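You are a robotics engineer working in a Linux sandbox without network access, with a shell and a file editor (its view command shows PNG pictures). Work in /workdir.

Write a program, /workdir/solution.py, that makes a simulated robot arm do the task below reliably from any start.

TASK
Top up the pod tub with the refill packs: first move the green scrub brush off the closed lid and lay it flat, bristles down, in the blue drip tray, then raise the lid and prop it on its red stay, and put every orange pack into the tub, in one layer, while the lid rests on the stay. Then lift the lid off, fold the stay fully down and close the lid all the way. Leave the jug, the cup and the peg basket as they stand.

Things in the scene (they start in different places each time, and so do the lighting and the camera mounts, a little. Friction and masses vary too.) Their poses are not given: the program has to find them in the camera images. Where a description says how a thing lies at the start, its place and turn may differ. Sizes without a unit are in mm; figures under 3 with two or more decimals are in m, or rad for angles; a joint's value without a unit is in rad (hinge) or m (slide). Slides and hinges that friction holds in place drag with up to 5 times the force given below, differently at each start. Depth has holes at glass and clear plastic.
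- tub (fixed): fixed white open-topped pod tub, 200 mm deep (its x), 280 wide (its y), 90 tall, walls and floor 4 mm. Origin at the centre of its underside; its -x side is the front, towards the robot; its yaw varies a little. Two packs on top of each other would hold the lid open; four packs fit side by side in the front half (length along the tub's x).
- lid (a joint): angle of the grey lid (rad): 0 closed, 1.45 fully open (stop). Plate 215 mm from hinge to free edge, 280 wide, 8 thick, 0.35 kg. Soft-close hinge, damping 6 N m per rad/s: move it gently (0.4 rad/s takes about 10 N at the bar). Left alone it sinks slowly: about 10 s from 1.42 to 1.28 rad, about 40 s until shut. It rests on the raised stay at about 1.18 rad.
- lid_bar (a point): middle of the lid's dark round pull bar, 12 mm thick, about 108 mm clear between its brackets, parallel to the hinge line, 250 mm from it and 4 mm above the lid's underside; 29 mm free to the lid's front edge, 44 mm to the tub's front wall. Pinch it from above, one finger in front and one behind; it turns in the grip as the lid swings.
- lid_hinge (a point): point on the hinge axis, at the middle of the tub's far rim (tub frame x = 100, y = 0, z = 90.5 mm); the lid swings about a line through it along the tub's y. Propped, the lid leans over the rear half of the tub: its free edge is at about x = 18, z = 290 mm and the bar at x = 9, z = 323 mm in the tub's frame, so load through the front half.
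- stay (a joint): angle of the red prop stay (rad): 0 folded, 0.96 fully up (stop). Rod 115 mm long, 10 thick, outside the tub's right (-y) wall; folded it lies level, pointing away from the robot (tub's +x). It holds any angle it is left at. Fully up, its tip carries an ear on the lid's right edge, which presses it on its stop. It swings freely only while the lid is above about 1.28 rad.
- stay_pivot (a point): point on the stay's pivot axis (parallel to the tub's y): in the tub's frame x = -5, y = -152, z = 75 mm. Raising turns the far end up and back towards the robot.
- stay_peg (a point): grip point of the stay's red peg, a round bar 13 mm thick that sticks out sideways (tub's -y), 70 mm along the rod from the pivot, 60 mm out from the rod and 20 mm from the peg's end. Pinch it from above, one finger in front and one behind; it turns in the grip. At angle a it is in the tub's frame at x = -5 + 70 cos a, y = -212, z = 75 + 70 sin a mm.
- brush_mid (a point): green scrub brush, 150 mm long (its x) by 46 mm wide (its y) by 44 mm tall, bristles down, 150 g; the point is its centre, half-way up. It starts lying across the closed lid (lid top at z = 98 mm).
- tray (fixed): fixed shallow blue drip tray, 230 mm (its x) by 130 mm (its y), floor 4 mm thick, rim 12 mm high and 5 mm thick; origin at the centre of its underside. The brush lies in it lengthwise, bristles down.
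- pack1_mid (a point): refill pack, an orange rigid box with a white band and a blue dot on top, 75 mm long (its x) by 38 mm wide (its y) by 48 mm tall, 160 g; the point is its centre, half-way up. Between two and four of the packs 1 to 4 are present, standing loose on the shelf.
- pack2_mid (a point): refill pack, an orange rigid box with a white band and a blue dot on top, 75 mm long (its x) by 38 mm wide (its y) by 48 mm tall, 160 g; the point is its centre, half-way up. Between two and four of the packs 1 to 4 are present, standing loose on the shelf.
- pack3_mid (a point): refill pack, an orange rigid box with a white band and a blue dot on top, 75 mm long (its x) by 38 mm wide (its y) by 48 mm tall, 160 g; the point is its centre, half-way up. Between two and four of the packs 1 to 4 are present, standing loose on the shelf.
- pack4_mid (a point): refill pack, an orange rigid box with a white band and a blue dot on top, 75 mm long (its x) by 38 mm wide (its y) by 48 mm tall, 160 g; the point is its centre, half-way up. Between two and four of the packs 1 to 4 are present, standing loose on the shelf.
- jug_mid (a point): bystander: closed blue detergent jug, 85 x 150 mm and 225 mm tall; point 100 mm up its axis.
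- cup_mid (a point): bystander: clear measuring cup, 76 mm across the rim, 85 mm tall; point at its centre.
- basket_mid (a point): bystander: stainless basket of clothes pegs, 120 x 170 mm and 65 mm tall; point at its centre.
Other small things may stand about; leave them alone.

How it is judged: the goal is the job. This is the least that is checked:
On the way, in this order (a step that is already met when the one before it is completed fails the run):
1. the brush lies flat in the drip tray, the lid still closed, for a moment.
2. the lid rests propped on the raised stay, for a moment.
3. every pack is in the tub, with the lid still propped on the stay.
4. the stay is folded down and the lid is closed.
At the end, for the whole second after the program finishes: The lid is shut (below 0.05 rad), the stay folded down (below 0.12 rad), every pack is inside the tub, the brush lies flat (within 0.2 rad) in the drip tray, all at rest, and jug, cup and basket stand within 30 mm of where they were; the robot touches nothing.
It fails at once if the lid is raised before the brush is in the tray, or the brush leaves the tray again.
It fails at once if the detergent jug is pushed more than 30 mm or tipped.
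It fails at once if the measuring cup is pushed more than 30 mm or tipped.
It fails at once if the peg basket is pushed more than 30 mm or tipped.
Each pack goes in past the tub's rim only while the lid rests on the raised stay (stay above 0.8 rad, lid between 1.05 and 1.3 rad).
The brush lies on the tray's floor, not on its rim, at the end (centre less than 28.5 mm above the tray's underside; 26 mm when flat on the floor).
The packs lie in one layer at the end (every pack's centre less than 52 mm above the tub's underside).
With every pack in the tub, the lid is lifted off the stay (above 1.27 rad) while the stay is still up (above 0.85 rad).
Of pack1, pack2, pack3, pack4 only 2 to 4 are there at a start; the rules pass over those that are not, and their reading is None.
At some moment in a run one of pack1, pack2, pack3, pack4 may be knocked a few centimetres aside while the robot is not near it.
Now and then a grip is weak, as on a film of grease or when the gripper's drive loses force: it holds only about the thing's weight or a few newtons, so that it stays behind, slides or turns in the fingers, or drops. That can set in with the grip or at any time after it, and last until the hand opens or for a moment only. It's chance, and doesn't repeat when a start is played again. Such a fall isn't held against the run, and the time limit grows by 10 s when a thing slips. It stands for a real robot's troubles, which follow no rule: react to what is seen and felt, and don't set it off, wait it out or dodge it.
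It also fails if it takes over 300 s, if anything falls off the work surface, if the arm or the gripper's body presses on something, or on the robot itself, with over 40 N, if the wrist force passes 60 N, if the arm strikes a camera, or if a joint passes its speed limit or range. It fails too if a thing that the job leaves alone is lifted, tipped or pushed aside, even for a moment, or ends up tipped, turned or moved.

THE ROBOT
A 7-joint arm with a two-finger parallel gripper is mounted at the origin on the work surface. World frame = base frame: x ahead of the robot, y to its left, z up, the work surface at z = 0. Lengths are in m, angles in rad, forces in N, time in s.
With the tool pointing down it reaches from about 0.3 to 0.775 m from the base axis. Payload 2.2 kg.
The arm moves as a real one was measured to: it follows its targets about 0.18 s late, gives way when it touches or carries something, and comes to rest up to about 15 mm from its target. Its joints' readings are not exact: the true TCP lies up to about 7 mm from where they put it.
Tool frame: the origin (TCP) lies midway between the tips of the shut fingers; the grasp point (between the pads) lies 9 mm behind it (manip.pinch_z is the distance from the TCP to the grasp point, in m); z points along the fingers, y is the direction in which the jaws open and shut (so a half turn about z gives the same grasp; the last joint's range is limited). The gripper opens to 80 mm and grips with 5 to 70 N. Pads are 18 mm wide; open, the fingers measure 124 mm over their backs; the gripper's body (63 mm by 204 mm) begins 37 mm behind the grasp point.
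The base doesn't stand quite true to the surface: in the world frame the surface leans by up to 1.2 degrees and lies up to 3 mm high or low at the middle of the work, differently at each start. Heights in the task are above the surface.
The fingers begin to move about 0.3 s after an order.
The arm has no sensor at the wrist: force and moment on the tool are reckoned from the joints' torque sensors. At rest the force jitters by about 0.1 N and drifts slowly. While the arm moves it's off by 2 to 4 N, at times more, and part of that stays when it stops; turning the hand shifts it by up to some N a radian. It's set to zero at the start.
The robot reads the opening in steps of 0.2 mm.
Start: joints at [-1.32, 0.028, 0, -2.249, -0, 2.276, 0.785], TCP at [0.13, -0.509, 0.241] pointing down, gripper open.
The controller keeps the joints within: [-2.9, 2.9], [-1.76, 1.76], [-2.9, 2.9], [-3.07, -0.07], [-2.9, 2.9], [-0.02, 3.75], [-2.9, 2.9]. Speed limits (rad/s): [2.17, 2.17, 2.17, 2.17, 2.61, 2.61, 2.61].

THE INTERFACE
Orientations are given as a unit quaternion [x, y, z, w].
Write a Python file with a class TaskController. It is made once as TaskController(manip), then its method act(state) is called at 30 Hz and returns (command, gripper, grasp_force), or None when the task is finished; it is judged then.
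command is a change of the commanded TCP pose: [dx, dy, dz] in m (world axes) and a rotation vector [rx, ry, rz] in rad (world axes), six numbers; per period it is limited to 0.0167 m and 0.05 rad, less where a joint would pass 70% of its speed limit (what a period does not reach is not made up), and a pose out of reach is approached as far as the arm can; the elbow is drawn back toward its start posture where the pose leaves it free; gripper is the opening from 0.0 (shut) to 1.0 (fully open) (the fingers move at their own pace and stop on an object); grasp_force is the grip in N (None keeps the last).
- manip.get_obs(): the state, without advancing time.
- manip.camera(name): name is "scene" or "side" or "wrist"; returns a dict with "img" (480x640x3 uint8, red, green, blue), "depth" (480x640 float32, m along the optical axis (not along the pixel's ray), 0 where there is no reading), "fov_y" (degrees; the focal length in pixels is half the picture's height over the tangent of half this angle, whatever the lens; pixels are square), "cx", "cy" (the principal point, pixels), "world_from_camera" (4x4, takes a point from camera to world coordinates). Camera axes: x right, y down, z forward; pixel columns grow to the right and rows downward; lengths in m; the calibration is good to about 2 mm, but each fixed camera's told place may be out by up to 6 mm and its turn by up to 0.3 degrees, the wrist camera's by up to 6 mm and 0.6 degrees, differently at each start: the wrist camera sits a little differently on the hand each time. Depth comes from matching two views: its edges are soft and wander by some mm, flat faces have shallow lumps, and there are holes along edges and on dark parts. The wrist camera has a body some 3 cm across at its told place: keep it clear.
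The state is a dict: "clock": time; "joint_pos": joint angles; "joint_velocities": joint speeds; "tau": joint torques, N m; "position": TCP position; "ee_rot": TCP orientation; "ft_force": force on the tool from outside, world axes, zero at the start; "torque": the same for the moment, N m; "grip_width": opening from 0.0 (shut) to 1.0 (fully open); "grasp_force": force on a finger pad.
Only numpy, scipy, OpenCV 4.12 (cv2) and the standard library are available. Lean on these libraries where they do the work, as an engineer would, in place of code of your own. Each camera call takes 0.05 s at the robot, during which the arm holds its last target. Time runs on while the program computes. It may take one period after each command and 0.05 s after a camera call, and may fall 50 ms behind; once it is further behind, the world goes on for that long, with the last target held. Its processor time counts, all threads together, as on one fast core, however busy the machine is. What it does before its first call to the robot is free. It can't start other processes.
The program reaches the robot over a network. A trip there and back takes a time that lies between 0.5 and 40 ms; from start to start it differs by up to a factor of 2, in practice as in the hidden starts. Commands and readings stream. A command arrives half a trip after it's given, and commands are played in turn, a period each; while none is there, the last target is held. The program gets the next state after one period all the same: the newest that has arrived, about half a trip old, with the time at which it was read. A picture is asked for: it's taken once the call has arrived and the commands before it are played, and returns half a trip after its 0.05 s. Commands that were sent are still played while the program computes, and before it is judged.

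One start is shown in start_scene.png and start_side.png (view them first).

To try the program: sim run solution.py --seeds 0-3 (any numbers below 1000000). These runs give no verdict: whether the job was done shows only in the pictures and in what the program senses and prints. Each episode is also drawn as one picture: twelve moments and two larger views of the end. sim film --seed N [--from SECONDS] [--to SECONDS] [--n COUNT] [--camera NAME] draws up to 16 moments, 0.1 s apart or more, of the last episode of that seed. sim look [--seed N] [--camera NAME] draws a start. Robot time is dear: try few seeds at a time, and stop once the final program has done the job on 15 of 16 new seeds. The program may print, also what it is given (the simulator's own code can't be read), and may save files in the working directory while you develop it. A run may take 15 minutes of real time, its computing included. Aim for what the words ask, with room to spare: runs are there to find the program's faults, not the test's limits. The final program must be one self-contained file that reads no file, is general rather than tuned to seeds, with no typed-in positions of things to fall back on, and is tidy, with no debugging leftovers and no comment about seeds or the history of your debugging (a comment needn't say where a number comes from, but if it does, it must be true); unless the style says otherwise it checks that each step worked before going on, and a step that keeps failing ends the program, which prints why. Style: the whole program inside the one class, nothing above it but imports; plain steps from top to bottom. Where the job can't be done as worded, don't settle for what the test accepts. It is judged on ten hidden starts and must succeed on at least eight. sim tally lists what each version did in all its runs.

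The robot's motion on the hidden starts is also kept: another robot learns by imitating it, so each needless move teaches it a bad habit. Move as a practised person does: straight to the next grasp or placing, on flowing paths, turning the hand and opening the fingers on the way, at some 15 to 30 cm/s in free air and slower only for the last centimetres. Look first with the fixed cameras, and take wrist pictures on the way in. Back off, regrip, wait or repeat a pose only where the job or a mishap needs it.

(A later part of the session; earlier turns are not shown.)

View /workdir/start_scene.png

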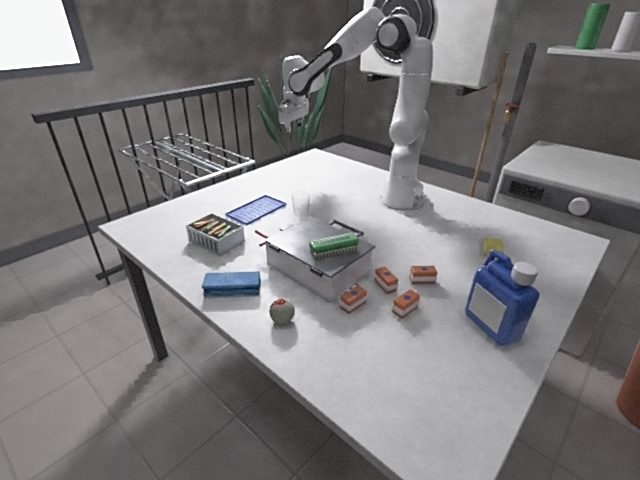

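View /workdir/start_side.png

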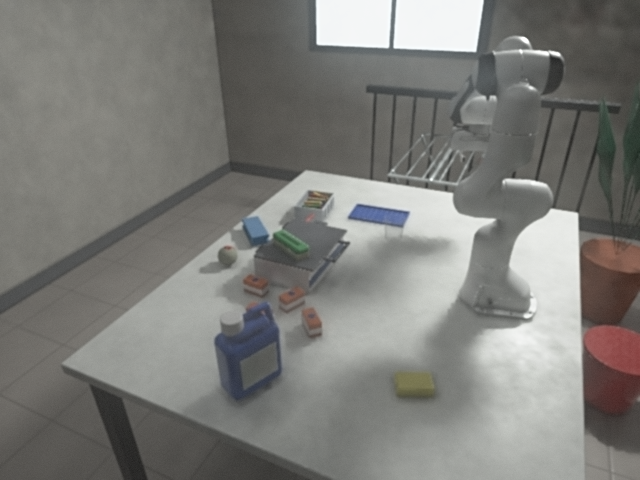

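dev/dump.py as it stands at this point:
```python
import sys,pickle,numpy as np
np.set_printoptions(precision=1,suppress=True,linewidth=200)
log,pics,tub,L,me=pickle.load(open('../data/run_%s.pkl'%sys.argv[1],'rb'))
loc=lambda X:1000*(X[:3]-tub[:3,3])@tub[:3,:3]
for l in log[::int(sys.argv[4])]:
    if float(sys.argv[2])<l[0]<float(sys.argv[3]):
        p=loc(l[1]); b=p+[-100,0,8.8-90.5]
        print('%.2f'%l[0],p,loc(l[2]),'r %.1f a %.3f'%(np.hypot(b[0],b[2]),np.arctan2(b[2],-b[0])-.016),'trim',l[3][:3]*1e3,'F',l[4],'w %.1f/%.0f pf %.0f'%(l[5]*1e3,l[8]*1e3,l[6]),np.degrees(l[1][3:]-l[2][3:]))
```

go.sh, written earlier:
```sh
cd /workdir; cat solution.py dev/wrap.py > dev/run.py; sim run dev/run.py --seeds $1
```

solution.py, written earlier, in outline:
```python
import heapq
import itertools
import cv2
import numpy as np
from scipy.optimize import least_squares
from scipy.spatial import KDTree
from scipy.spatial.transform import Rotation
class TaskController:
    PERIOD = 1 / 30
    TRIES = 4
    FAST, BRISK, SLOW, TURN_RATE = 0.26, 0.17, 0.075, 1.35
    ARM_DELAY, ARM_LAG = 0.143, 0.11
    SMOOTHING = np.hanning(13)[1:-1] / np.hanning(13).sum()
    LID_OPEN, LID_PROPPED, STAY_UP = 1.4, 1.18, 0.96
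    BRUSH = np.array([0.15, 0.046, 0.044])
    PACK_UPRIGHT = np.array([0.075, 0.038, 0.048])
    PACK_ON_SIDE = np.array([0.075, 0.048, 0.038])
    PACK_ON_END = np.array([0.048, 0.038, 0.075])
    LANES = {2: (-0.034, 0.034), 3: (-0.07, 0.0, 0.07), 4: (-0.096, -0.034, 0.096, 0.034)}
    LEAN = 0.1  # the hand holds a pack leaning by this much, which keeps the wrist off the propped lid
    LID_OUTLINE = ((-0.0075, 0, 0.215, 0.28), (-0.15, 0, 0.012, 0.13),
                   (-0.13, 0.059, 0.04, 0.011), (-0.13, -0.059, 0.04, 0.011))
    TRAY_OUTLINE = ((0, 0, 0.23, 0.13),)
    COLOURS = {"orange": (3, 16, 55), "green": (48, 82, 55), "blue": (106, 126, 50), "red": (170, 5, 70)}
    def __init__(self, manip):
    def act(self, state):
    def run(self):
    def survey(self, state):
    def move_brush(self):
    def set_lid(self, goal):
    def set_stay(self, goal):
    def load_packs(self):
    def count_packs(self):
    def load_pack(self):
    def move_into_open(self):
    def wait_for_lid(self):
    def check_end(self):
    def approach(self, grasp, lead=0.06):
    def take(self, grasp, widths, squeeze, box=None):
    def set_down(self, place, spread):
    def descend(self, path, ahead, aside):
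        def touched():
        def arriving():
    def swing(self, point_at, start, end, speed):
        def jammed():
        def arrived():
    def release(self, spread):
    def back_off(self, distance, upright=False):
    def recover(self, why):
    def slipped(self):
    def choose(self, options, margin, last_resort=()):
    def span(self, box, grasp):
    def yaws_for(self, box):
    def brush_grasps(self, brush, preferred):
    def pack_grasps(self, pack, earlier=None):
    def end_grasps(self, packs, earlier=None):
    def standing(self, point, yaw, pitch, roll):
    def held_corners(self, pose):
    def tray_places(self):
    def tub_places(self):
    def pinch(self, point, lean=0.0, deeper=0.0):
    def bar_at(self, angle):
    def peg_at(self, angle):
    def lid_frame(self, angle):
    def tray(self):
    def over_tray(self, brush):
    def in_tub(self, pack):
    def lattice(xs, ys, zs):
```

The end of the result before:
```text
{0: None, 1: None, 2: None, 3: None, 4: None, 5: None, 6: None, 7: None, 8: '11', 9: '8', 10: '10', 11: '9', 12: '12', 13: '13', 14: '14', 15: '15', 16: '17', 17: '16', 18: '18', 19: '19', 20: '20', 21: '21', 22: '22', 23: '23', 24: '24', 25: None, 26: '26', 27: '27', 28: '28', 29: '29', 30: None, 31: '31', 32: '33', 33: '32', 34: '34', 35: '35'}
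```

```bash
cd /workdir; time sh dev/go.sh 12,34
```

```text
seed 12: ran (58.39 s, 0.18 s of it while the program computed)
  peaks (forces smoothed over 0.04 s; joint_speed as a share of its limit): {'wrist_N': 21.67, 'joint_speed': 0.69}
  printed:
    3.1 tub moved [  9.4 -10.5   0.1] 0.017
    4.8 take True [-20.7 -36.5 122.3] [-0.07  0.    0.  ] err [ 1.8 -0.2 -3.1] [ 0.007  0.001 -0.01 ] w 45.6
    7.4 set True [ -25.1 -271.    29.8] [-0.02  0.    0.27] err [ 1.9 -0.9  3.9] dF [-0.8 -0.   1.6]
    9.8 tub moved [-6.3  0.3  1.4] -0.008
    11.2 take True [-150.     0.    81.5] [-1.64  0.    0.  ] err [-1.   0.  -0.3] [-0.001 -0.002  0.004] w 11.2
    15.3 swing True 0.000>1.40 [ 60.2  -4.1 332.1] Fmax 25.5 end [-7.9 10.7  7.6]
    15.7   lid 1.414
    17.7   peg [  63.5 -212.    78.6] 0.052
    19.2 take True [  65.3 -212.    70. ] [-1.64  0.    0.2 ] err [-0.3 -0.9 -1.7] [-0.003  0.01  -0.004] w 12.4
    21.6 swing True 0.052>0.98 [  40.3 -213.8  122.7] Fmax 17.1 end [11.2  4.2 -8.9]
    22.5   peg [  41.7 -212.   124.4] 0.814
    22.5   lid 1.355
    22.5 s: the stay didn't follow; looking again.
    23.2   peg [  42.3 -212.   124.2] 0.805
    23.2   lid 1.340
    26.6 take True [ 42.1   0.  324.7] [-1.64  0.    0.  ] err [-2.9 -0.8  1.4] [-0.    -0.011  0.001] w 11.2
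    27.3 swing True 1.321>1.40 [ 58.2  -1.7 330. ] Fmax 13.6 end [-6.5  8.9  3.2]
    27.7   lid 1.402
    29.5   peg [  42.2 -212.   124.8] 0.813
    31.1 take True [  43.9 -212.   116.2] [-1.64  0.    0.2 ] err [ 1.  -0.9 -0.9] [-0.002  0.007  0.001] w 12.4
    32.8 swing True 0.813>0.98 [  40.4 -213.5  119.7] Fmax 16.6 end [ 8.5  5.4 -9.5]
    33.7   peg [  40.3 -212.   124.8] 0.833
    33.7   lid 1.352
    33.7 s: the stay didn't follow; looking again.
    34.4   peg [  42.2 -212.   124.2] 0.806
    34.4   lid 1.342
    37.9 take True [ 40.8   0.  324.4] [-1.64  0.    0.  ] err [-3.1 -0.7  1.6] [ 0.    -0.01   0.001] w 11.2
    38.5 swing True 1.316>1.40 [ 58.4  -1.7 330.4] Fmax 15.3 end [-8.6 10.4  4.5]
    38.9   lid 1.405
    40.8   peg [  42.7 -212.   124.9] 0.808
    42.3 take True [  44.4 -212.   116.3] [-1.64  0.    0.2 ] err [ 0.7 -0.9 -1.3] [-0.002  0.008 -0.   ] w 12.4
    44.1 swing True 0.808>0.98 [  41.4 -213.5  118.7] Fmax 17.6 end [ 10.1   5.7 -13.2]
    45.0   peg [  42.8 -212.   123.4] 0.792
    45.0   lid 1.359
    45.0 s: the stay didn't follow; looking again.
    45.6   peg [  44.  -212.   122.9] 0.774
    45.6   lid 1.342
    49.1 take True [ 41.9   0.  324.7] [-1.64  0.    0.  ] err [-2.9 -0.7  1.4] [ 0.    -0.01   0.001] w 11.2
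    49.7 swing True 1.320>1.40 [ 58.5  -1.7 330.1] Fmax 13.8 end [-9.3  9.4  3.4]
    50.1   lid 1.408
    52.0   peg [  43.7 -212.   123.5] 0.783
    53.5 take True [  45.4 -212.   114.9] [-1.64  0.    0.2 ] err [ 0.9 -0.9 -1. ] [-0.002  0.007  0.   ] w 12.4
    55.3 swing True 0.783>0.98 [  42.5 -213.5  117.9] Fmax 17.3 end [  8.1   4.5 -12.2]
    56.2   peg [  44.1 -212.   122.3] 0.766
    56.2   lid 1.365
    56.2 s: the stay didn't follow; looking again.
    56.8   peg [  45.2 -212.   121.5] 0.747
    56.8   lid 1.349
    Stopped at 56.8 s: the stay couldn't be moved.
    file 5896_-589
seed 34: ran (88.26 s, 0.16 s of it while the program computed)
  peaks (forces smoothed over 0.04 s; joint_speed as a share of its limit): {'wrist_N': 19.2, 'joint_speed': 0.7}
  printed:
    3.6 tub moved [13.2 -8.7  0.8] -0.019
    5.2 take True [-12.3 -10.6 122.1] [-1.22  0.    0.  ] err [ 2.9 -0.8 -3.2] [-0.002 -0.014 -0.003] w 45.6
    9.0 set True [-232.6 -494.7   25.3] [0.11 0.   0.  ] err [ 2.7 -1.8  2. ] dF [-0.3  0.8  0.8]
    12.1 tub moved [-5.6  6.3  0.2] 0.029
    13.6 take True [-150.    -0.    81.5] [-1.53  0.    0.  ] err [ 0.5 -0.1 -0.3] [-0.    -0.003 -0.001] w 11.2
    17.9 swing True 0.000>1.40 [ 59.5  -6.8 333. ] Fmax 20.2 end [-5.2 -0.6  1.5]
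    18.3   lid 1.409
    20.3   peg [  61.8 -212.    76.8] 0.026
    21.9 take True [  63.5 -212.    68.1] [-1.53  0.    0.2 ] err [ 0.6 -0.5 -1. ] [-0.003  0.008 -0.003] w 12.4
    23.8 swing True 0.026>0.98 [  37.6 -212.2  125.2] Fmax 17.3 end [14.8 -3.3 -8.3]
    24.7   peg [  36.1 -212.   129.2] 0.922
    24.7   lid 1.354
    27.9   packs [([-50.5, 257.0, 47.5], 1.13, 0.048)] near [-51.3 259.4  46.5]
    30.1 take True [-50.5 257.   33.5] [1.17 0.1  0.  ] err [0.  0.6 0.2] [-0.017  0.002 -0.004] w 37.6
    30.1   lid 1.266
    30.8   lid 1.257
    31.5   lid 1.243
    32.2   lid 1.241
    36.0 set True [-46.4 -88.9  40.9] [3.18 0.1  0.21] err [3.  0.9 3.1] dF [-0.2 -2.4  2.3]
    36.6   packs [([-41.4, -92.3, 51.2], -0.03, 0.048)] near [-46.4 -88.9  40.9]
    38.5   packs [([-198.0, 244.5, 47.3], 0.86, 0.048)] near [-191.8  250.6   49.4]
    40.1 take True [-198.   244.5   33.3] [4.05 0.1  0.  ] err [ 1.7  0.6 -0.4] [ 0.005 -0.     0.003] w 37.6
    40.1   lid 1.243
    40.7   lid 1.243
    41.2 s: a pack didn't get into the tub; looking again.
    43.3   packs [([-193.9, 242.7, 47.5], 0.86, 0.048)] near [-188.5  247.    49.5]
    44.8 take True [-193.9  242.7   33.5] [4.05 0.1  0.  ] err [ 1.4  1.3 -0.6] [ 0.001  0.002 -0.003] w 37.6
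    44.8   lid 1.240
    48.1 set True [-44.  -30.7  38.7] [3.18 0.1  0.1 ] err [1.9 0.4 3. ] dF [ 0.6 -0.3 -1.2]
    48.8   packs [([-42.4, -32.6, 51.3], -0.04, 0.048)] near [-44.  -30.7  38.7]
    50.8   packs [([-149.7, 347.4, 47.8], 0.79, 0.048)] near [-145.7  349.8   51. ]
    52.4 take True [-149.7  347.4   33.8] [3.98 0.1  0.  ] err [2. 1. 0.] [0.006 0.002 0.007] w 37.6
    52.4   lid 1.240
    53.0   lid 1.240
    56.0 set True [-43.8  89.   40.7] [ 3.18  0.1  -0.21] err [3.3 1.6 3.6] dF [ 1.7 -1.6  3.3]
    56.7   packs [([-41.5, 96.1, 51.0], 0.01, 0.048)] near [-43.8  89.   40.7]
    57.9   packs [([29.7, 206.2, 48.5], -0.47, 0.048)] near [ 31.3 209.3  49.2]
    60.1 take True [ 29.7 206.2  31.3] [2.71 0.1  0.27] err [-0.1 -0.3  0.4] [-0.002  0.003  0.001] w 41.0
    60.1   lid 1.239
    62.8 set True [-45.9  30.   34.8] [3.18 0.1  0.  ] err [-0.8 11.5 67.1] dF [2.2 4.1 1.5]
    62.9   packs [([-11.7, 62.5, 86.3], 1.39, 0.048)] near [-45.9  30.   34.8]
    70.1 take True [ 20.4   0.  318.2] [-1.53  0.    0.  ] err [-0.3  0.6 -0.2] [-0.005  0.004  0.   ] w 11.2
    71.5 swing True 1.231>1.40 [ 59.4  -0.7 328.6] Fmax 10.1 end [-3.   7.  -0.9]
    71.9   lid 1.410
    73.7   peg [  36.2 -212.   129.4] 0.923
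    75.3 take True [  37.9 -212.   120.7] [-1.53  0.    0.2 ] err [ 1.4 -0.4 -0.8] [-0.002  0.008 -0.   ] w 12.4
    77.2 swing True 0.923>-0.02 [  64.6 -212.8   65.4] Fmax 12.0 end [1.  4.9 6.3]
    78.1   peg [  61.6 -212.    78.2] 0.047
    78.1   lid 1.356
    81.7 take True [ 40.8   0.  324.6] [-1.53  0.    0.  ] err [-3.  -1.7  2.5] [ 0.    -0.01   0.002] w 11.2
    85.6 swing True 1.316>0.00 [-149.2    3.8   89.3] Fmax 21.1 end [-0.4 11.7  3.3]
    86.0   lid 0.015
    86.8   lid -0.001
    Done at 86.8 s: brush in the tray, 5 packs in the tub, stay folded, lid shut.
    file 6091_678
seed 12 drawn, picture: /workdir/pics/film_40_12.png
seed 34 drawn, picture: /workdir/pics/film_40_34.png
2 run

real	3m44.619s
user	0m0.068s
sys	0m0.063s
```

```bash
cd /workdir/dev; python3 dump.py 5896_-589 19 22.6 3; echo; python3 dump.py 5896_-589 11 16.4 6; echo;  python3 dump.py 6091_678 59.7 63.5 3; python3 pl.py 6091_678; cp w.png w2.png; python3 pl.py 5896_-589
```

View /workdir/dev/w2.png

View /workdir/dev/w.png

```text
19.08 [  68.4 -212.8   70.5] [  65.3 -212.    70. ] r 33.6 a -0.356 trim [  2.4 -17.1  -5. ] F [-1.6  1.   0.8] w 25.2/0 pf 0 [-0.1  0.2  0.4]
19.18 [  67.  -212.6   69.6] [  65.3 -212.    70. ] r 35.2 a -0.368 trim [  2.4 -17.1  -5. ] F [-15.    2.8   4.1] w 15.5/0 pf 6 [-0.1  0.4  0.1]
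19.28 [  65.2 -212.8   68.3] [  64.6 -212.9   73.6] r 37.3 a -0.384 trim [0. 0. 0.] F [-4.9  2.4  2.1] w 12.4/0 pf 30 [-0.  0.  0.]
19.38 [  65.1 -213.1   68.3] [  63.1 -212.9   81.6] r 37.4 a -0.383 trim [0. 0. 0.] F [-4.8  6.9  2.5] w 12.4/0 pf 30 [-0.  0.  0.]
19.48 [  65.  -213.3   68.2] [  60.7 -212.9   89.3] r 37.5 a -0.383 trim [0. 0. 0.] F [-5.3 10.8  2. ] w 12.4/0 pf 30 [ 0.1  0.4 -0.1]
19.58 [  65.  -213.4   68.4] [  57.4 -212.9   96.7] r 37.4 a -0.379 trim [0. 0. 0.] F [-5.2 10.1 -2.2] w 12.4/0 pf 30 [ 0.2  0.8 -0.2]
19.68 [  65.  -213.4   68.6] [  53.3 -212.9  103.7] r 37.4 a -0.374 trim [0. 0. 0.] F [-3.   9.9 -4.7] w 12.4/0 pf 30 [ 0.2  1.  -0.2]
19.78 [  65.  -213.4   68.9] [  48.4 -212.9  110.1] r 37.3 a -0.368 trim [0. 0. 0.] F [-2.5  9.6 -5.5] w 12.4/0 pf 30 [ 0.2  1.1 -0.2]
19.88 [  65.  -213.5   70.3] [  42.7 -212.9  116. ] r 36.8 a -0.330 trim [0. 0. 0.] F [-3.3  9.7 -8.4] w 12.4/0 pf 30 [ 0.2  1.2 -0.2]
19.98 [  64.8 -213.6   72.5] [  36.5 -212.9  121.1] r 36.4 a -0.271 trim [0. 0. 0.] F [ -4.4  10.8 -11.7] w 12.4/0 pf 30 [ 0.3  1.3 -0.3]
20.08 [  64.3 -213.7   75.9] [  29.8 -212.9  125.7] r 36.1 a -0.177 trim [0. 0. 0.] F [-2.7 10.4 -9.5] w 12.4/0 pf 30 [ 0.3  1.4 -0.2]
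20.18 [  63.3 -213.8   81.2] [  26.4 -212.9  127.9] r 36.7 a -0.029 trim [0. 0. 0.] F [  0.8  11.1 -10.1] w 12.4/0 pf 30 [ 0.4  1.4 -0. ]
20.28 [  61.5 -213.8   88.1] [  24.8 -212.9  129. ] r 39.0 a 0.148 trim [0. 0. 0.] F [  2.4   9.4 -10.9] w 12.4/0 pf 30 [0.5 1.3 0.3]
20.38 [  58.9 -213.8   95.4] [  23.1 -212.9  130.1] r 43.4 a 0.305 trim [0. 0. 0.] F [ 2.4 10.4 -7.6] w 12.4/0 pf 30 [0.6 1.3 0.5]
20.48 [  55.9 -213.8  101.8] [  21.4 -212.9  131.3] r 48.5 a 0.412 trim [0. 0. 0.] F [ 3.8 10.  -9.8] w 12.4/0 pf 30 [0.6 1.2 0.7]
20.58 [  53.5 -213.8  106.2] [  19.8 -212.9  132.4] r 52.6 a 0.468 trim [0. 0. 0.] F [ 3.6 11.6 -9.5] w 12.4/0 pf 30 [0.6 1.2 0.8]
20.68 [  51.9 -213.8  108.7] [  18.1 -212.9  133.5] r 55.2 a 0.495 trim [0. 0. 0.] F [  3.3  10.  -10.1] w 12.4/0 pf 30 [0.7 1.2 0.8]
20.78 [  50.7 -213.8  110.4] [  16.5 -212.9  134.6] r 57.0 a 0.511 trim [0. 0. 0.] F [ 5.5  9.2 -9.3] w 12.4/0 pf 30 [0.7 1.2 0.9]
20.88 [  49.7 -213.8  111.8] [  14.8 -212.9  135.7] r 58.6 a 0.523 trim [0. 0. 0.] F [ 4.5  8.3 -9.4] w 12.4/0 pf 30 [0.7 1.2 0.9]
20.98 [  48.7 -213.8  113.2] [  13.1 -212.9  136.8] r 60.2 a 0.534 trim [0. 0. 0.] F [ 4.5  8.2 -8.5] w 12.4/0 pf 30 [0.7 1.2 0.9]
21.08 [  47.5 -213.8  114.7] [  11.5 -212.9  137.9] r 62.0 a 0.545 trim [0. 0. 0.] F [ 5.   7.5 -9.1] w 12.4/0 pf 30 [0.7 1.2 0.9]
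21.18 [  46.3 -213.8  116.2] [   9.8 -212.9  139.1] r 63.8 a 0.555 trim [0. 0. 0.] F [ 5.8  7.9 -7.8] w 12.4/0 pf 30 [0.7 1.2 1. ]
21.28 [  45.  -213.8  117.8] [   8.2 -212.9  140.2] r 65.8 a 0.565 trim [0. 0. 0.] F [ 5.6  8.6 -7.8] w 12.4/0 pf 30 [0.7 1.2 1. ]
21.38 [  43.6 -213.8  119.3] [   6.5 -212.9  141.3] r 67.8 a 0.572 trim [0. 0. 0.] F [ 6.   8.8 -6. ] w 12.4/0 pf 30 [0.7 1.2 1. ]
21.48 [  42.3 -213.8  120.8] [   4.8 -212.9  142.4] r 69.7 a 0.579 trim [0. 0. 0.] F [ 5.3  8.5 -6.4] w 12.4/0 pf 30 [0.7 1.1 1. ]
21.58 [  40.8 -213.8  122.2] [  41.3 -213.8  121.7] r 71.7 a 0.584 trim [0. 0. 0.] F [ 6.6  8.1 -6.7] w 12.4/0 pf 30 [ 0. -0.  0.]
21.68 [  39.7 -213.8  123.5] [  41.3 -213.8  121.7] r 73.4 a 0.589 trim [0. 0. 0.] F [ 2.5  7.4 -5.3] w 12.4/36 pf 30 [ 0. -0.  0.]
21.97 [  42.8 -213.7  120.6] [  41.3 -213.8  121.7] r 69.2 a 0.581 trim [0. 0. 0.] F [-5.5 10.5  3.3] w 12.6/36 pf 18 [0.4 0.3 0. ]
22.07 [  44.3 -218.1  121.4] [  37.7 -214.4  138.2] r 68.4 a 0.603 trim [ 1.6 -1.3 -0.5] F [-2.5  2.2 -0.5] w 19.2/36 pf 0 [0.3 0.2 0.2]
22.17 [  44.9 -225.5  121.1] [  34.1 -214.9  154.7] r 67.7 a 0.604 trim [ 2.6 -5.5 -0.7] F [-2.1  1.9 -0.4] w 28.9/36 pf 0 [0.  0.1 0.4]
22.27 [  44.3 -229.7  120.7] [  30.6 -215.4  171.2] r 68.1 a 0.595 trim [  3.  -10.5  -1.6] F [-3.2  2.2 -0.2] w 35.4/36 pf 0 [-0.2  0.   0.5]
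22.37 [  45.  -230.3  123.6] [  27.  -215.9  187.7] r 69.1 a 0.635 trim [  4.2 -14.8  -4.1] F [-2.8  2.3 -2.2] w 36.1/36 pf 0 [-0.2 -0.1  0.7]
22.47 [  46.4 -229.8  133.9] [  23.4 -216.5  204.1] r 74.8 a 0.755 trim [  7.2 -18.6  -7.8] F [-2.2 -0.1 -3.8] w 36.4/36 pf 0 [-0.  -0.1  1. ]

11.10 [-152.9   -0.1   80.6] [-150.     0.    81.5] r 252.9 a -0.020 trim [  6.3 -21.4  -4.3] F [-3.8 -0.8  0.3] w 17.7/0 pf 0 [-0.1 -0.1 -0. ]
11.30 [-151.1   -0.    81.1] [-150.4   -0.    94.6] r 251.1 a -0.018 trim [0. 0. 0.] F [-2.3 -3.  -2.3] w 11.2/0 pf 45 [ 0. -0. -0.]
11.50 [-150.9   -0.5   80.8] [-148.2   -0.   114.6] r 250.9 a -0.020 trim [0. 0. 0.] F [-9.   7.8  6.1] w 11.2/0 pf 45 [-0.  -0.1 -0.1]
11.70 [-150.8   -0.6   82.4] [-144.4   -0.   134.3] r 250.9 a -0.013 trim [0. 0. 0.] F [-7.1 11.4 -3.9] w 11.2/0 pf 45 [ 0.  -0.1 -0.6]
11.90 [-150.5   -0.9   92.1] [-139.1   -0.   153.6] r 250.8 a 0.025 trim [0. 0. 0.] F [-7.  11.8 -9. ] w 11.2/0 pf 45 [-0.2 -0.3 -1.6]
12.10 [-149.4   -1.1  106.5] [-132.1   -0.   172.4] r 250.6 a 0.083 trim [0. 0. 0.] F [ -8.1  10.2 -12.7] w 11.2/0 pf 45 [-0.2 -0.4 -2.4]
12.30 [-147.1   -1.5  122.5] [-123.8   -0.   190.7] r 250.4 a 0.148 trim [0. 0. 0.] F [ -9.3  11.3 -11.5] w 11.2/0 pf 45 [-0.3 -0.5 -3.1]
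12.50 [-143.4   -1.8  139.8] [-114.    -0.   208.2] r 250.2 a 0.218 trim [0. 0. 0.] F [-11.1  11.9 -10.3] w 11.2/0 pf 45 [-0.4 -0.6 -3.6]
12.70 [-138.3   -2.1  157.6] [-102.7   -0.   224.8] r 250.1 a 0.293 trim [0. 0. 0.] F [-16.8  11.4  -8.6] w 11.2/0 pf 45 [-0.5 -0.7 -4. ]
12.90 [-131.7   -2.4  175.7] [-90.3  -0.  240.6] r 250.0 a 0.369 trim [0. 0. 0.] F [-18.   11.4  -7.3] w 11.2/0 pf 45 [-0.5 -0.8 -4.3]
13.10 [-123.4   -2.6  193.9] [-76.5  -0.  255.2] r 250.0 a 0.450 trim [0. 0. 0.] F [-21.6  12.2  -3.9] w 11.2/0 pf 45 [-0.6 -0.9 -4.6]
13.30 [-113.2   -2.9  212.2] [-61.7  -0.  268.7] r 250.0 a 0.533 trim [0. 0. 0.] F [-23.4  12.1  -4.7] w 11.2/0 pf 45 [-0.6 -0.9 -4.7]
13.50 [-100.7   -3.1  231. ] [-45.9  -0.  281. ] r 250.2 a 0.624 trim [0. 0. 0.] F [-20.   10.3  -4.5] w 11.2/0 pf 45 [-0.6 -1.  -4.4]
13.70 [-85.9  -3.3 249.5] [-29.   -0.  291.9] r 250.4 a 0.718 trim [0. 0. 0.] F [-21.   10.3  -4.8] w 11.2/0 pf 45 [-0.6 -1.  -3.7]
13.90 [-69.9  -3.5 266. ] [-11.4  -0.  301.5] r 250.7 a 0.810 trim [0. 0. 0.] F [-19.8  10.4  -0.2] w 11.2/0 pf 45 [-0.6 -1.  -3.5]
14.10 [-52.8  -3.6 280.8] [  6.9  -0.  309.6] r 251.0 a 0.900 trim [0. 0. 0.] F [-18.   10.4   0.6] w 11.2/0 pf 45 [-0.6 -0.9 -3.2]
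14.30 [-34.6  -3.8 294. ] [ 25.9  -0.  316.2] r 251.4 a 0.990 trim [0. 0. 0.] F [-18.4  11.5   0.8] w 11.2/0 pf 45 [-0.5 -0.8 -3. ]
14.50 [-15.5  -3.9 305.5] [ 45.3  -0.  321.4] r 251.8 a 1.078 trim [0. 0. 0.] F [-19.7   8.5   2. ] w 11.2/0 pf 45 [-0.5 -0.6 -2.8]
14.70 [  4.5  -4.  315.2] [ 65.  -0. 325.] r 252.3 a 1.166 trim [0. 0. 0.] F [-17.1   8.7   3.6] w 11.2/0 pf 45 [-0.5 -0.5 -2.6]
14.90 [ 25.1  -4.1 323.1] [ 71.6  -0.  326. ] r 252.7 a 1.254 trim [0. 0. 0.] F [-18.6   9.2   5.8] w 11.2/0 pf 45 [-0.4 -0.4 -2.4]
15.10 [ 44.8  -4.1 328.7] [ 75.6  -0.  326.7] r 253.1 a 1.335 trim [0. 0. 0.] F [-15.3   7.9   6. ] w 11.2/0 pf 45 [-0.4 -0.2 -2. ]
15.30 [ 58.5  -4.1 331.8] [ 56.6  -4.1 331.4] r 253.5 a 1.390 trim [0. 0. 0.] F [-11.2   7.5   5.7] w 11.2/0 pf 45 [0.  0.  0.1]
15.68 [ 63.   -4.3 332.5] [ 56.6  -4.1 331.4] r 253.5 a 1.408 trim [0. 0. 0.] F [-4.  12.2  2.3] w 11.4/31 pf 29 [-0.  -0.   0.3]
15.88 [ 62.3 -19.1 328.8] [ 57.3  -4.  366.4] r 250.0 a 1.403 trim [ 3.2 -7.3 -0.9] F [-4.1  0.8 -1.9] w 27.4/31 pf 0 [-1.3 -0.4  0.1]
16.08 [ 63.8 -21.4 332.4] [ 54.8 -55.1 376.4] r 253.3 a 1.411 trim [  5.5 -17.3  -5.4] F [-3.4  0.7 -0.5] w 31.0/40 pf 0 [-1.4 -0.6 -1.5]
16.28 [ 64.1 -23.7 360. ] [  52.2 -106.9  374. ] r 280.6 a 1.427 trim [  9.4 -20.3  -9.9] F [0.3 3.1 0. ] w 31.8/40 pf 0 [-0.6 -0.8 -2.4]

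59.75 [ 32.  205.5  31. ] [ 29.7 206.2  31.3] r 84.8 a -0.656 trim [ -6.4 -19.    2.7] F [-1.2  2.5  0.9] w 59.9/0 pf 0 [-0.1  0.4  0.1]
59.85 [ 31.2 205.5  31.4] [ 29.7 206.2  31.3] r 85.3 a -0.647 trim [ -6.1 -19.1   2.8] F [-0.3  1.8 -0.4] w 59.9/0 pf 0 [-0.1  0.3  0.1]
59.95 [ 30.4 205.8  31.5] [ 29.7 206.2  31.3] r 85.8 a -0.641 trim [ -6.1 -19.2   2.8] F [ 0.   1.  -0.6] w 57.2/0 pf 0 [-0.1  0.3  0.1]
60.05 [ 29.8 206.1  31.4] [ 29.7 206.2  31.3] r 86.4 a -0.638 trim [ -6.1 -19.2   2.8] F [ 1.2  0.9 -0.1] w 48.5/0 pf 0 [-0.1  0.2  0.1]
60.15 [ 29.6 205.8  31.7] [ 29.9 207.7  36.5] r 86.3 a -0.633 trim [ -6.1 -19.2   2.8] F [ 1.2 -0.  -2.1] w 41.0/0 pf 43 [-0.1  0.2  0.1]
60.25 [ 29.5 205.8  31.6] [ 30.5 212.3  52.2] r 86.5 a -0.634 trim [ -6.2 -19.3   3. ] F [ 1.6  0.  -0.2] w 41.0/0 pf 43 [-0.1  0.1  0. ]
60.35 [ 29.5 205.8  31.7] [ 31.  216.9  67.9] r 86.5 a -0.633 trim [ -6.3 -19.5   3. ] F [ 1.9  0.  -1.4] w 41.0/0 pf 43 [-0.1  0.1 -0. ]
60.45 [ 29.4 206.7  32.3] [ 31.6 221.5  83.6] r 86.1 a -0.627 trim [ -6.4 -19.6   2.2] F [ 1.6  0.5 -4.4] w 41.0/0 pf 43 [-0.1  0.1 -0.1]
60.55 [ 30.1 209.8  37.4] [ 31.8 223.   88.8] r 82.8 a -0.581 trim [ -6.4 -19.6  -0.2] F [ 2.   0.9 -5.9] w 41.0/0 pf 43 [-0.   0.1 -0.5]
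60.65 [ 30.3 213.8  49.8] [  7.9 221.7  99.1] r 76.7 a -0.445 trim [ -6.5 -19.7  -3. ] F [ 2.4  1.4 -4.6] w 41.0/0 pf 43 [-3.9  0.   1.5]
60.75 [ 29.8 217.8  67.8] [-15.5 217.5 109.8] r 71.6 a -0.211 trim [ -6.9 -19.9  -4.1] F [ 2.8  0.9 -3.9] w 41.0/0 pf 43 [-7.8 -0.1  3.6]
60.85 [ 29.8 222.2  86.4] [-37.4 208.6 120.6] r 70.3 a 0.051 trim [ -6.8 -19.7  -2.5] F [ 2.5  1.3 -2.4] w 41.0/0 pf 43 [-11.5   0.1   5.5]
60.95 [ 25.4 225.3  99.5] [-56.  193.9 131.1] r 76.7 a 0.219 trim [ -4.1 -18.2   0.1] F [ 3.2  0.6 -1.3] w 41.0/0 pf 43 [-14.3   0.4   7. ]
61.05 [ 14.4 226.  106.9] [-68.3 172.9 140. ] r 89.3 a 0.271 trim [  1.2 -15.7   1. ] F [ 2.1  2.1 -2.8] w 41.0/0 pf 43 [-15.6   0.7   8.1]
61.15 [  1.8 224.3 115.7] [-73.4 148.3 146.6] r 103.9 a 0.317 trim [  8.6 -12.    0.8] F [ 2.1  0.9 -4.7] w 41.0/0 pf 42 [-16.    1.3   8.4]
61.25 [ -8.4 219.3 132.7] [-73.  122.7 151. ] r 119.8 a 0.424 trim [18.4 -6.1  3.3] F [ 1.5  1.4 -4.1] w 41.0/0 pf 43 [-15.8   2.3   7.8]
61.35 [-18.5 202.9 154. ] [-68.5  97.2 153.7] r 138.8 a 0.531 trim [29.3 -0.3 10.2] F [ 2.4  4.9 -1.8] w 41.0/0 pf 43 [-11.4   3.3   5.5]
61.45 [-34.5 170.7 166. ] [-61.6  72.1 155.4] r 158.7 a 0.544 trim [37.4  1.1 17.8] F [3.6 2.6 0.6] w 41.0/0 pf 43 [-7.1  2.9  4.2]
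61.55 [-61.2 127.2 157.8] [-54.3  50.8 156.1] r 178.2 a 0.425 trim [37.3 -4.5 19.4] F [ 1.   2.4 -2.3] w 41.0/0 pf 43 [-3.6  0.2  3.6]
61.65 [-84.3  87.1 142. ] [-48.   35.2 156.3] r 193.9 a 0.300 trim [ 29.7 -14.5  13.6] F [-2.6 -1.  -4. ] w 41.0/0 pf 42 [-1.6 -2.1  2.9]
61.75 [-93.9  59.7 132.1] [-45.9  30.  144.9] r 200.4 a 0.238 trim [ 19.9 -23.3   5.6] F [-0.9  0.4 -4.6] w 41.0/0 pf 42 [-0.7 -2.9  2.2]
61.85 [-90.2  44.3 132. ] [-45.9  30.  127.9] r 196.8 a 0.243 trim [ 11.5 -28.2  -0.9] F [ 0.1  0.8 -4.2] w 41.0/0 pf 42 [-0.1 -2.3  1.5]
61.95 [-81.5  36.1 137.9] [-45.9  30.  110.9] r 190.0 a 0.284 trim [  4.6 -29.6  -4.5] F [ 0.5  0.6 -2.8] w 41.0/0 pf 42 [ 0.3 -1.4  0.8]
62.05 [-72.6  32.6 144.3] [-45.9  30.   93.9] r 183.6 a 0.332 trim [ -0.8 -29.3  -4.3] F [ 0.4  1.8 -1.8] w 41.0/0 pf 43 [ 0.5 -0.4  0.4]
62.15 [-66.5  33.4 144. ] [-45.9  30.   76.8] r 177.7 a 0.342 trim [ -5.  -28.2  -0.5] F [ 2.3  1.5 -1. ] w 41.0/0 pf 43 [0.6 0.2 0.1]
62.25 [-62.6  36.  133.1] [-45.9  30.   59.8] r 170.5 a 0.290 trim [ -8.6 -26.4   3.8] F [ 0.3  1.7 -1.4] w 41.0/0 pf 43 [ 0.7  0.3 -0.1]
62.35 [-57.   38.  116.6] [-60.2  37.2 121.3] r 160.8 a 0.203 trim [-10.6 -25.    5.6] F [2.  5.9 6.9] w 40.0/49 pf 43 [-0.   0.3 -0.1]
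62.63 [-46.   41.1  98.9] [-60.2  37.2 121.3] r 147.0 a 0.101 trim [-10.6 -25.    5.6] F [ 0.8  1.8 -3.9] w 37.6/49 pf 45 [-0.1  0.7 -0.2]
62.73 [-46.3  41.3 100.5] [-60.2  37.2 121.3] r 147.5 a 0.112 trim [-10.6 -25.    5.6] F [ 1.7  2.4 -3.3] w 41.5/49 pf 0 [-0.1  0.6 -0.2]
62.83 [-46.   42.1 105.7] [-49.5  31.8 135.2] r 147.9 a 0.147 trim [ -6.3 -22.8   1.9] F [ 1.5  4.1 -2.7] w 47.8/49 pf 0 [ 0.5  0.9 -0.4]
63.02 [-46.1  42.6 115.9] [-53.5  22.1 152.6] r 150.0 a 0.214 trim [ -1.6 -20.5  -0.4] F [ 2.3  1.4 -2.5] w 48.7/49 pf 0 [ 0.6  1.8 -0.5]
63.12 [-46.5  41.3 121. ] [-63.5  11.8 173.4] r 151.7 a 0.246 trim [  1.4 -18.7  -1. ] F [ 1.6  1.3 -1. ] w 48.7/49 pf 0 [ 0.5  3.1 -0.5]
63.23 [-47.6  38.4 126.9] [-70.7   4.4 195.5] r 154.3 a 0.281 trim [  2.5 -17.6  -1.5] F [ 2.1  1.9 -4.5] w 48.7/49 pf 0 [ 0.2  4.1 -0.6]
63.33 [-50.3  31.5 137.8] [-74.1   0.9 214.6] r 160.4 a 0.341 trim [  2.3 -16.6  -3.3] F [ 1.3  3.2 -3.4] w 48.7/49 pf 0 [-0.   4.3 -0.5]
63.42 [-55.3  20.7 156. ] [-75.   0. 230.] r 172.1 a 0.430 trim [  2.8 -16.1  -4.9] F [ 2.5  4.6 -3.7] w 48.7/49 pf 0 [-0.2  3.8 -0.4]
[ 0.00190394 -0.00292041 -0.00032252]
q range [-1.32 -0.26 -0.22 -2.68 -0.36  1.76 -2.68] [ 0.65  0.94  0.47 -1.37  0.44  2.93  2.52]
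[-0.00052811  0.00136727  0.00341204]
q range [-1.32 -0.15 -0.06 -2.6  -0.14  1.83  0.06] [-0.16  0.78  0.36 -1.55  0.25  2.79  2.36]
```

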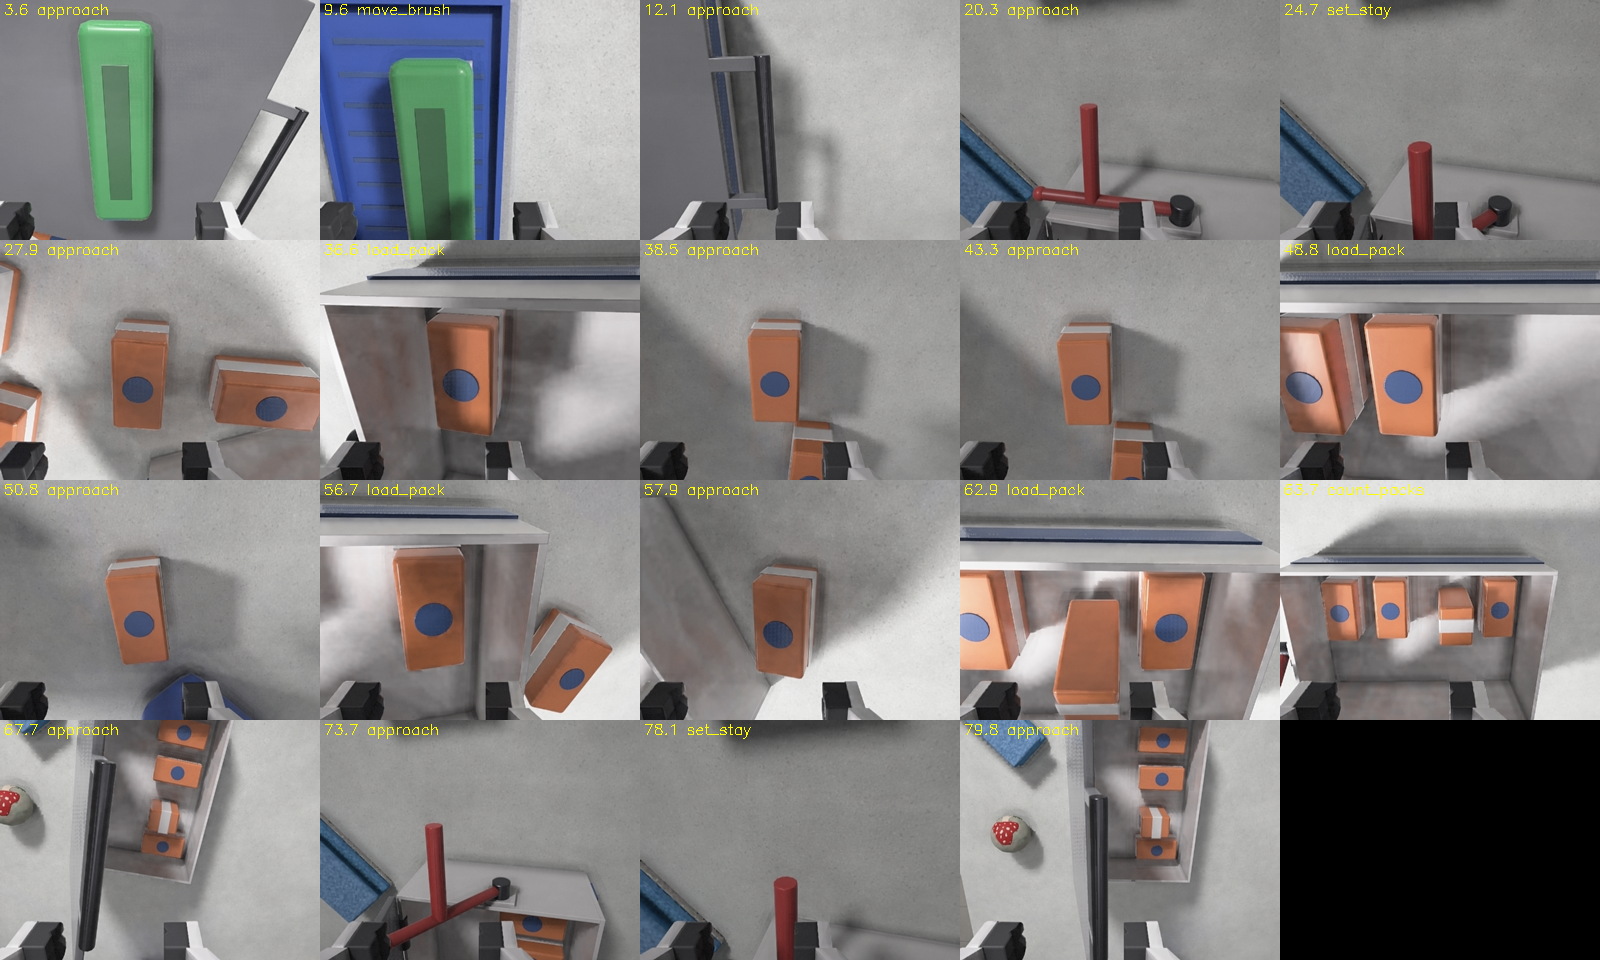

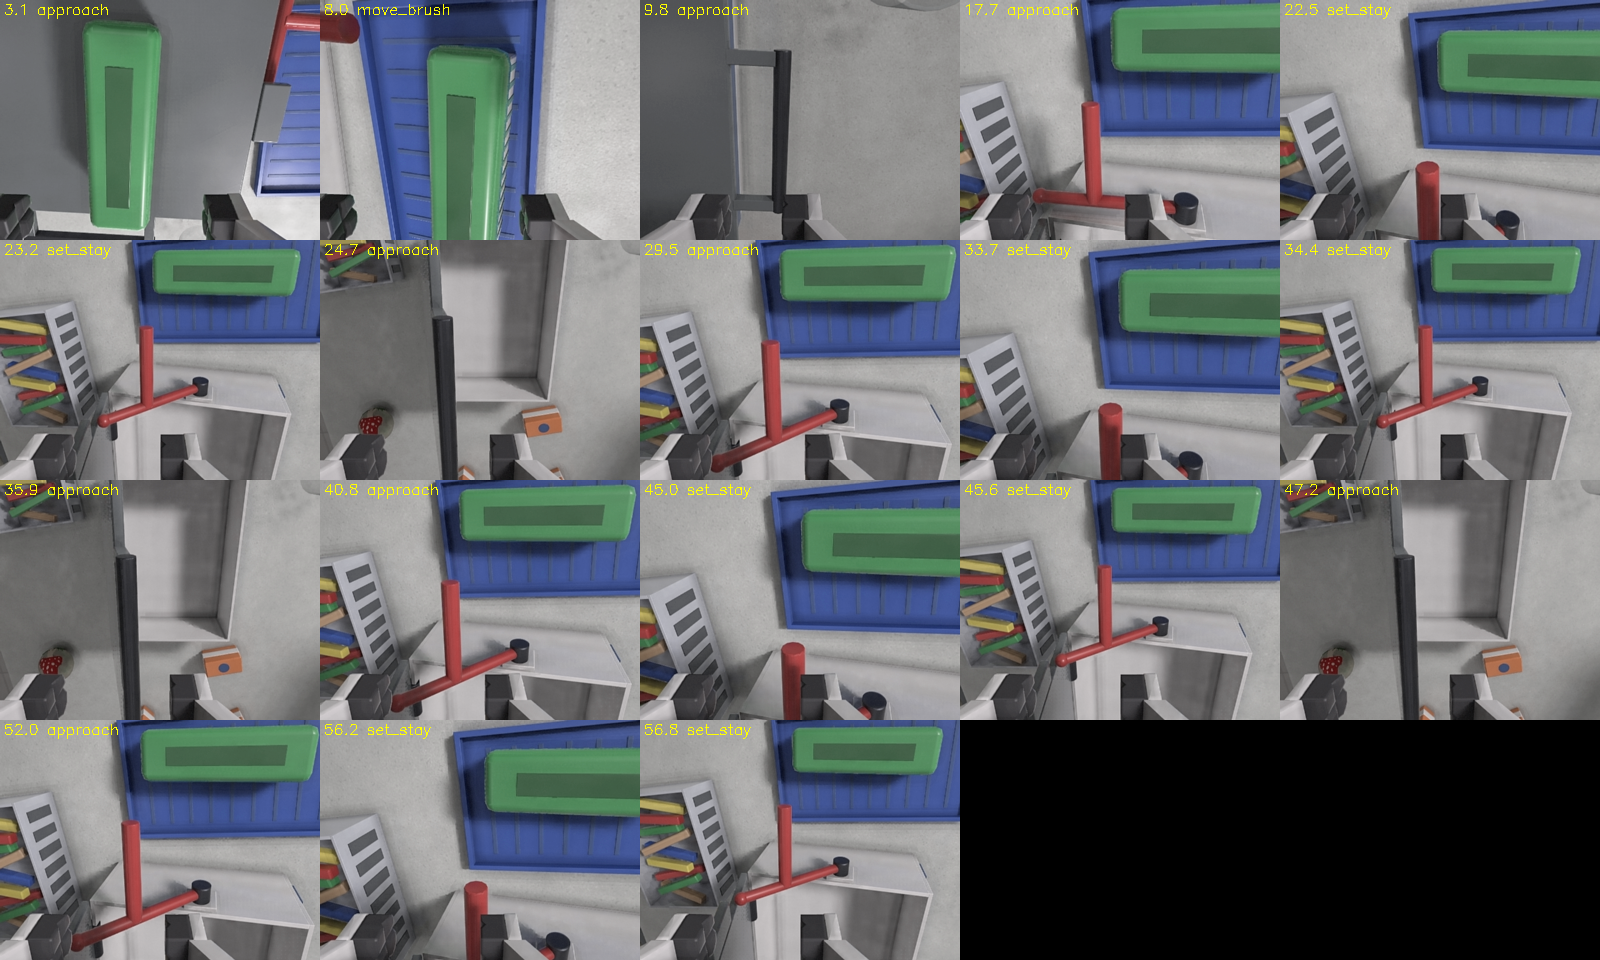

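```bash
cd /workdir/dev; cat > pg.py <<'E'
import sys; sys.path.insert(0,'..')
import pickle,numpy as np
from solution import TaskController as TC
np.set_printoptions(precision=1,suppress=True,linewidth=200)
p=TC(None)
for f in sys.argv[1:]:
  log,pics,tub,L,me=pickle.load(open('../data/run_%s.pkl'%f,'rb'))
  for c,n,v,_ in pics:
    q=p.within(tub,p.gather([v],.05,.2,'red'))*1e3
    peg=q[(abs(q[:,1]+200)<22)&(abs(q[:,0]-50)<45)]; rod=q[(abs(q[:,1]+152)<4)&(q[:,0]>8)&(q[:,0]<112)]
    if len(peg)>30:
        s=''
        if len(rod)>50: k=np.polyfit(rod[:,0],rod[:,2],1); s='rod %.3f z@50 %.1f n%d'%(np.arctan(k[0]),np.polyval(k,50),len(rod))
        print(f,'%.1f'%c,n,np.percentile(peg[:,0],[3,50,97]),np.percentile(peg[:,2],[10,50,70,95]),'yend %.1f'%np.percentile(q[abs(q[:,0]-50)<45,1],.5),s)
    a=p.within(tub,v['points'].reshape(-1,3))*1e3
    if n in('load_pack','count_packs'):
        rim=a[(abs(a[:,2]-89)<3)&(abs(a[:,1])<120)&(a[:,0]<-80)]
        if len(rim)>50: k=np.polyfit(rim[:,1],rim[:,0],1); print('    rim x %.1f yaw %.3f'%(k[1],k[0]),'z %.1f'%np.percentile(a[(abs(a[:,0]+98)<4)&(abs(a[:,1])<120),2],80),'floor %.1f'%np.median(a[(abs(a[:,0])<80)&(abs(a[:,1])<120)&(a[:,2]<15),2]), [np.median(a[(abs(a[:,0])<80)&(abs(a[:,1]-y)<10)&(abs(a[:,2]-70)<12),1]).round(1) for y in(-136,136)])
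E
python3 pg.py 5728_628 6091_678 5896_-589 2>/dev/null; python3 - <<'E'
import pickle,numpy as np
for f in('5728_628','6091_678','5896_-589'):
    log=pickle.load(open('/workdir/data/run_%s.pkl'%f,'rb'))[0]
    t=np.array([l[0] for l in log]);Q=np.array([l[7] for l in log]);V=abs(Q[2:]-Q[:-2])/(t[2:]-t[:-2])[:,None]/[2.17,2.17,2.17,2.17,2.61,2.61,2.61]
    print(f,V.max(0).round(2),t[V.argmax(0)].round(1))
E
```

```text
5728_628 20.7 approach [58.7 62.4 69.9] [78.3 83.3 83.9 84.9] yend -232.1 rod 0.065 z@50 79.9 n620
5728_628 24.9 set_stay [29.8 33.5 41.4] [131.2 135.5 136.2 137. ] yend -231.9 rod 0.066 z@50 123.3 n73
    rim x -98.8 yaw -0.009 z 86.8 floor 3.1 [np.float64(nan), np.float64(nan)]
    rim x -98.3 yaw -0.008 z 86.6 floor 3.5 [np.float64(nan), np.float64(138.9)]
5728_628 64.5 approach [30.2 33.9 42.1] [129.8 135.7 136.3 137.3] yend -232.2 rod 0.937 z@50 155.4 n558
5728_628 68.7 set_stay [57.1 63.  68.5] [80.2 82.2 82.6 84.4] yend -231.8 
6091_678 20.3 approach [56.1 60.7 68. ] [78.3 81.5 82.1 83.3] yend -234.6 rod 0.014 z@50 77.7 n275
6091_678 24.7 set_stay [30.8 34.8 43.4] [130.6 134.  134.6 135.5] yend -233.8 
    rim x -98.7 yaw 0.001 z 87.7 floor 3.9 [np.float64(-134.0), np.float64(nan)]
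    rim x -97.8 yaw 0.001 z 87.4 floor 4.0 [np.float64(nan), np.float64(nan)]
    rim x -96.9 yaw 0.005 z 87.4 floor 4.1 [np.float64(nan), np.float64(136.8)]
    rim x -97.0 yaw 0.002 z 85.3 floor 4.4 [np.float64(nan), np.float64(137.5)]
    rim x -96.3 yaw 0.008 z 81.8 floor 5.1 [np.float64(-137.2), np.float64(134.0)]
6091_678 73.7 approach [31.2 35.  44.3] [128.6 134.  134.7 135.6] yend -234.0 rod 0.847 z@50 146.2 n277
6091_678 78.1 set_stay [55.9 61.3 68.8] [80.4 83.1 83.6 84.8] yend -234.3 
5896_-589 8.0 move_brush [54.6 56.5 67.1] [63.3 78.4 79.9 81. ] yend -232.8 
5896_-589 17.7 approach [58.3 62.2 69.5] [79.1 83.4 84.  85.1] yend -231.7 rod 0.071 z@50 79.5 n781
5896_-589 22.5 set_stay [36.6 40.6 47.1] [125.6 129.2 129.8 130.7] yend -231.7 
5896_-589 23.2 set_stay [37.7 41.1 49.7] [121.1 128.8 129.4 130.5] yend -233.4 rod 0.808 z@50 133.3 n401
5896_-589 29.5 approach [37.2 41.1 48.6] [125.1 129.6 130.2 131.2] yend -232.1 rod 0.806 z@50 135.2 n971
5896_-589 33.7 set_stay [34.2 41.1 47.8] [127.9 129.6 130.1 132.6] yend -232.5 
5896_-589 34.4 set_stay [37.5 41.2 50.2] [124.1 128.9 129.6 130.5] yend -233.4 rod 0.799 z@50 133.7 n420
5896_-589 40.8 approach [37.3 41.1 48.8] [124.9 129.6 130.3 131.3] yend -232.0 rod 0.812 z@50 135.3 n948
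5896_-589 45.0 set_stay [37.8 43.3 49.2] [125.8 128.4 128.8 131.3] yend -235.4 
5896_-589 45.6 set_stay [38.9 42.7 51.8] [120.1 127.3 128.1 129.3] yend -233.5 rod 0.763 z@50 130.6 n386
5896_-589 52.0 approach [38.7 42.5 50.6] [123.1 128.2 128.9 129.8] yend -232.1 rod 0.786 z@50 132.3 n952
5896_-589 56.2 set_stay [38.8 45.1 50.7] [123.8 127.3 127.7 132.7] yend -235.6 
5896_-589 56.8 set_stay [40.2 43.9 51.2] [119.9 126.1 126.8 127.7] yend -233.7 rod 0.731 z@50 127.5 n377
5728_628 [0.27 0.31 0.15 0.42 0.14 0.33 0.65] [51.4 42.6 12.4 63.7 28.  63.9 52.6]
6091_678 [0.4  0.48 0.17 0.64 0.37 0.4  0.69] [57.3 61.3 57.4 57.6 57.2 57.6 57.3]
5896_-589 [0.23 0.36 0.14 0.53 0.17 0.32 0.69] [8.8 8.8 9.5 8.7 5.4 8.6 9.4]
```

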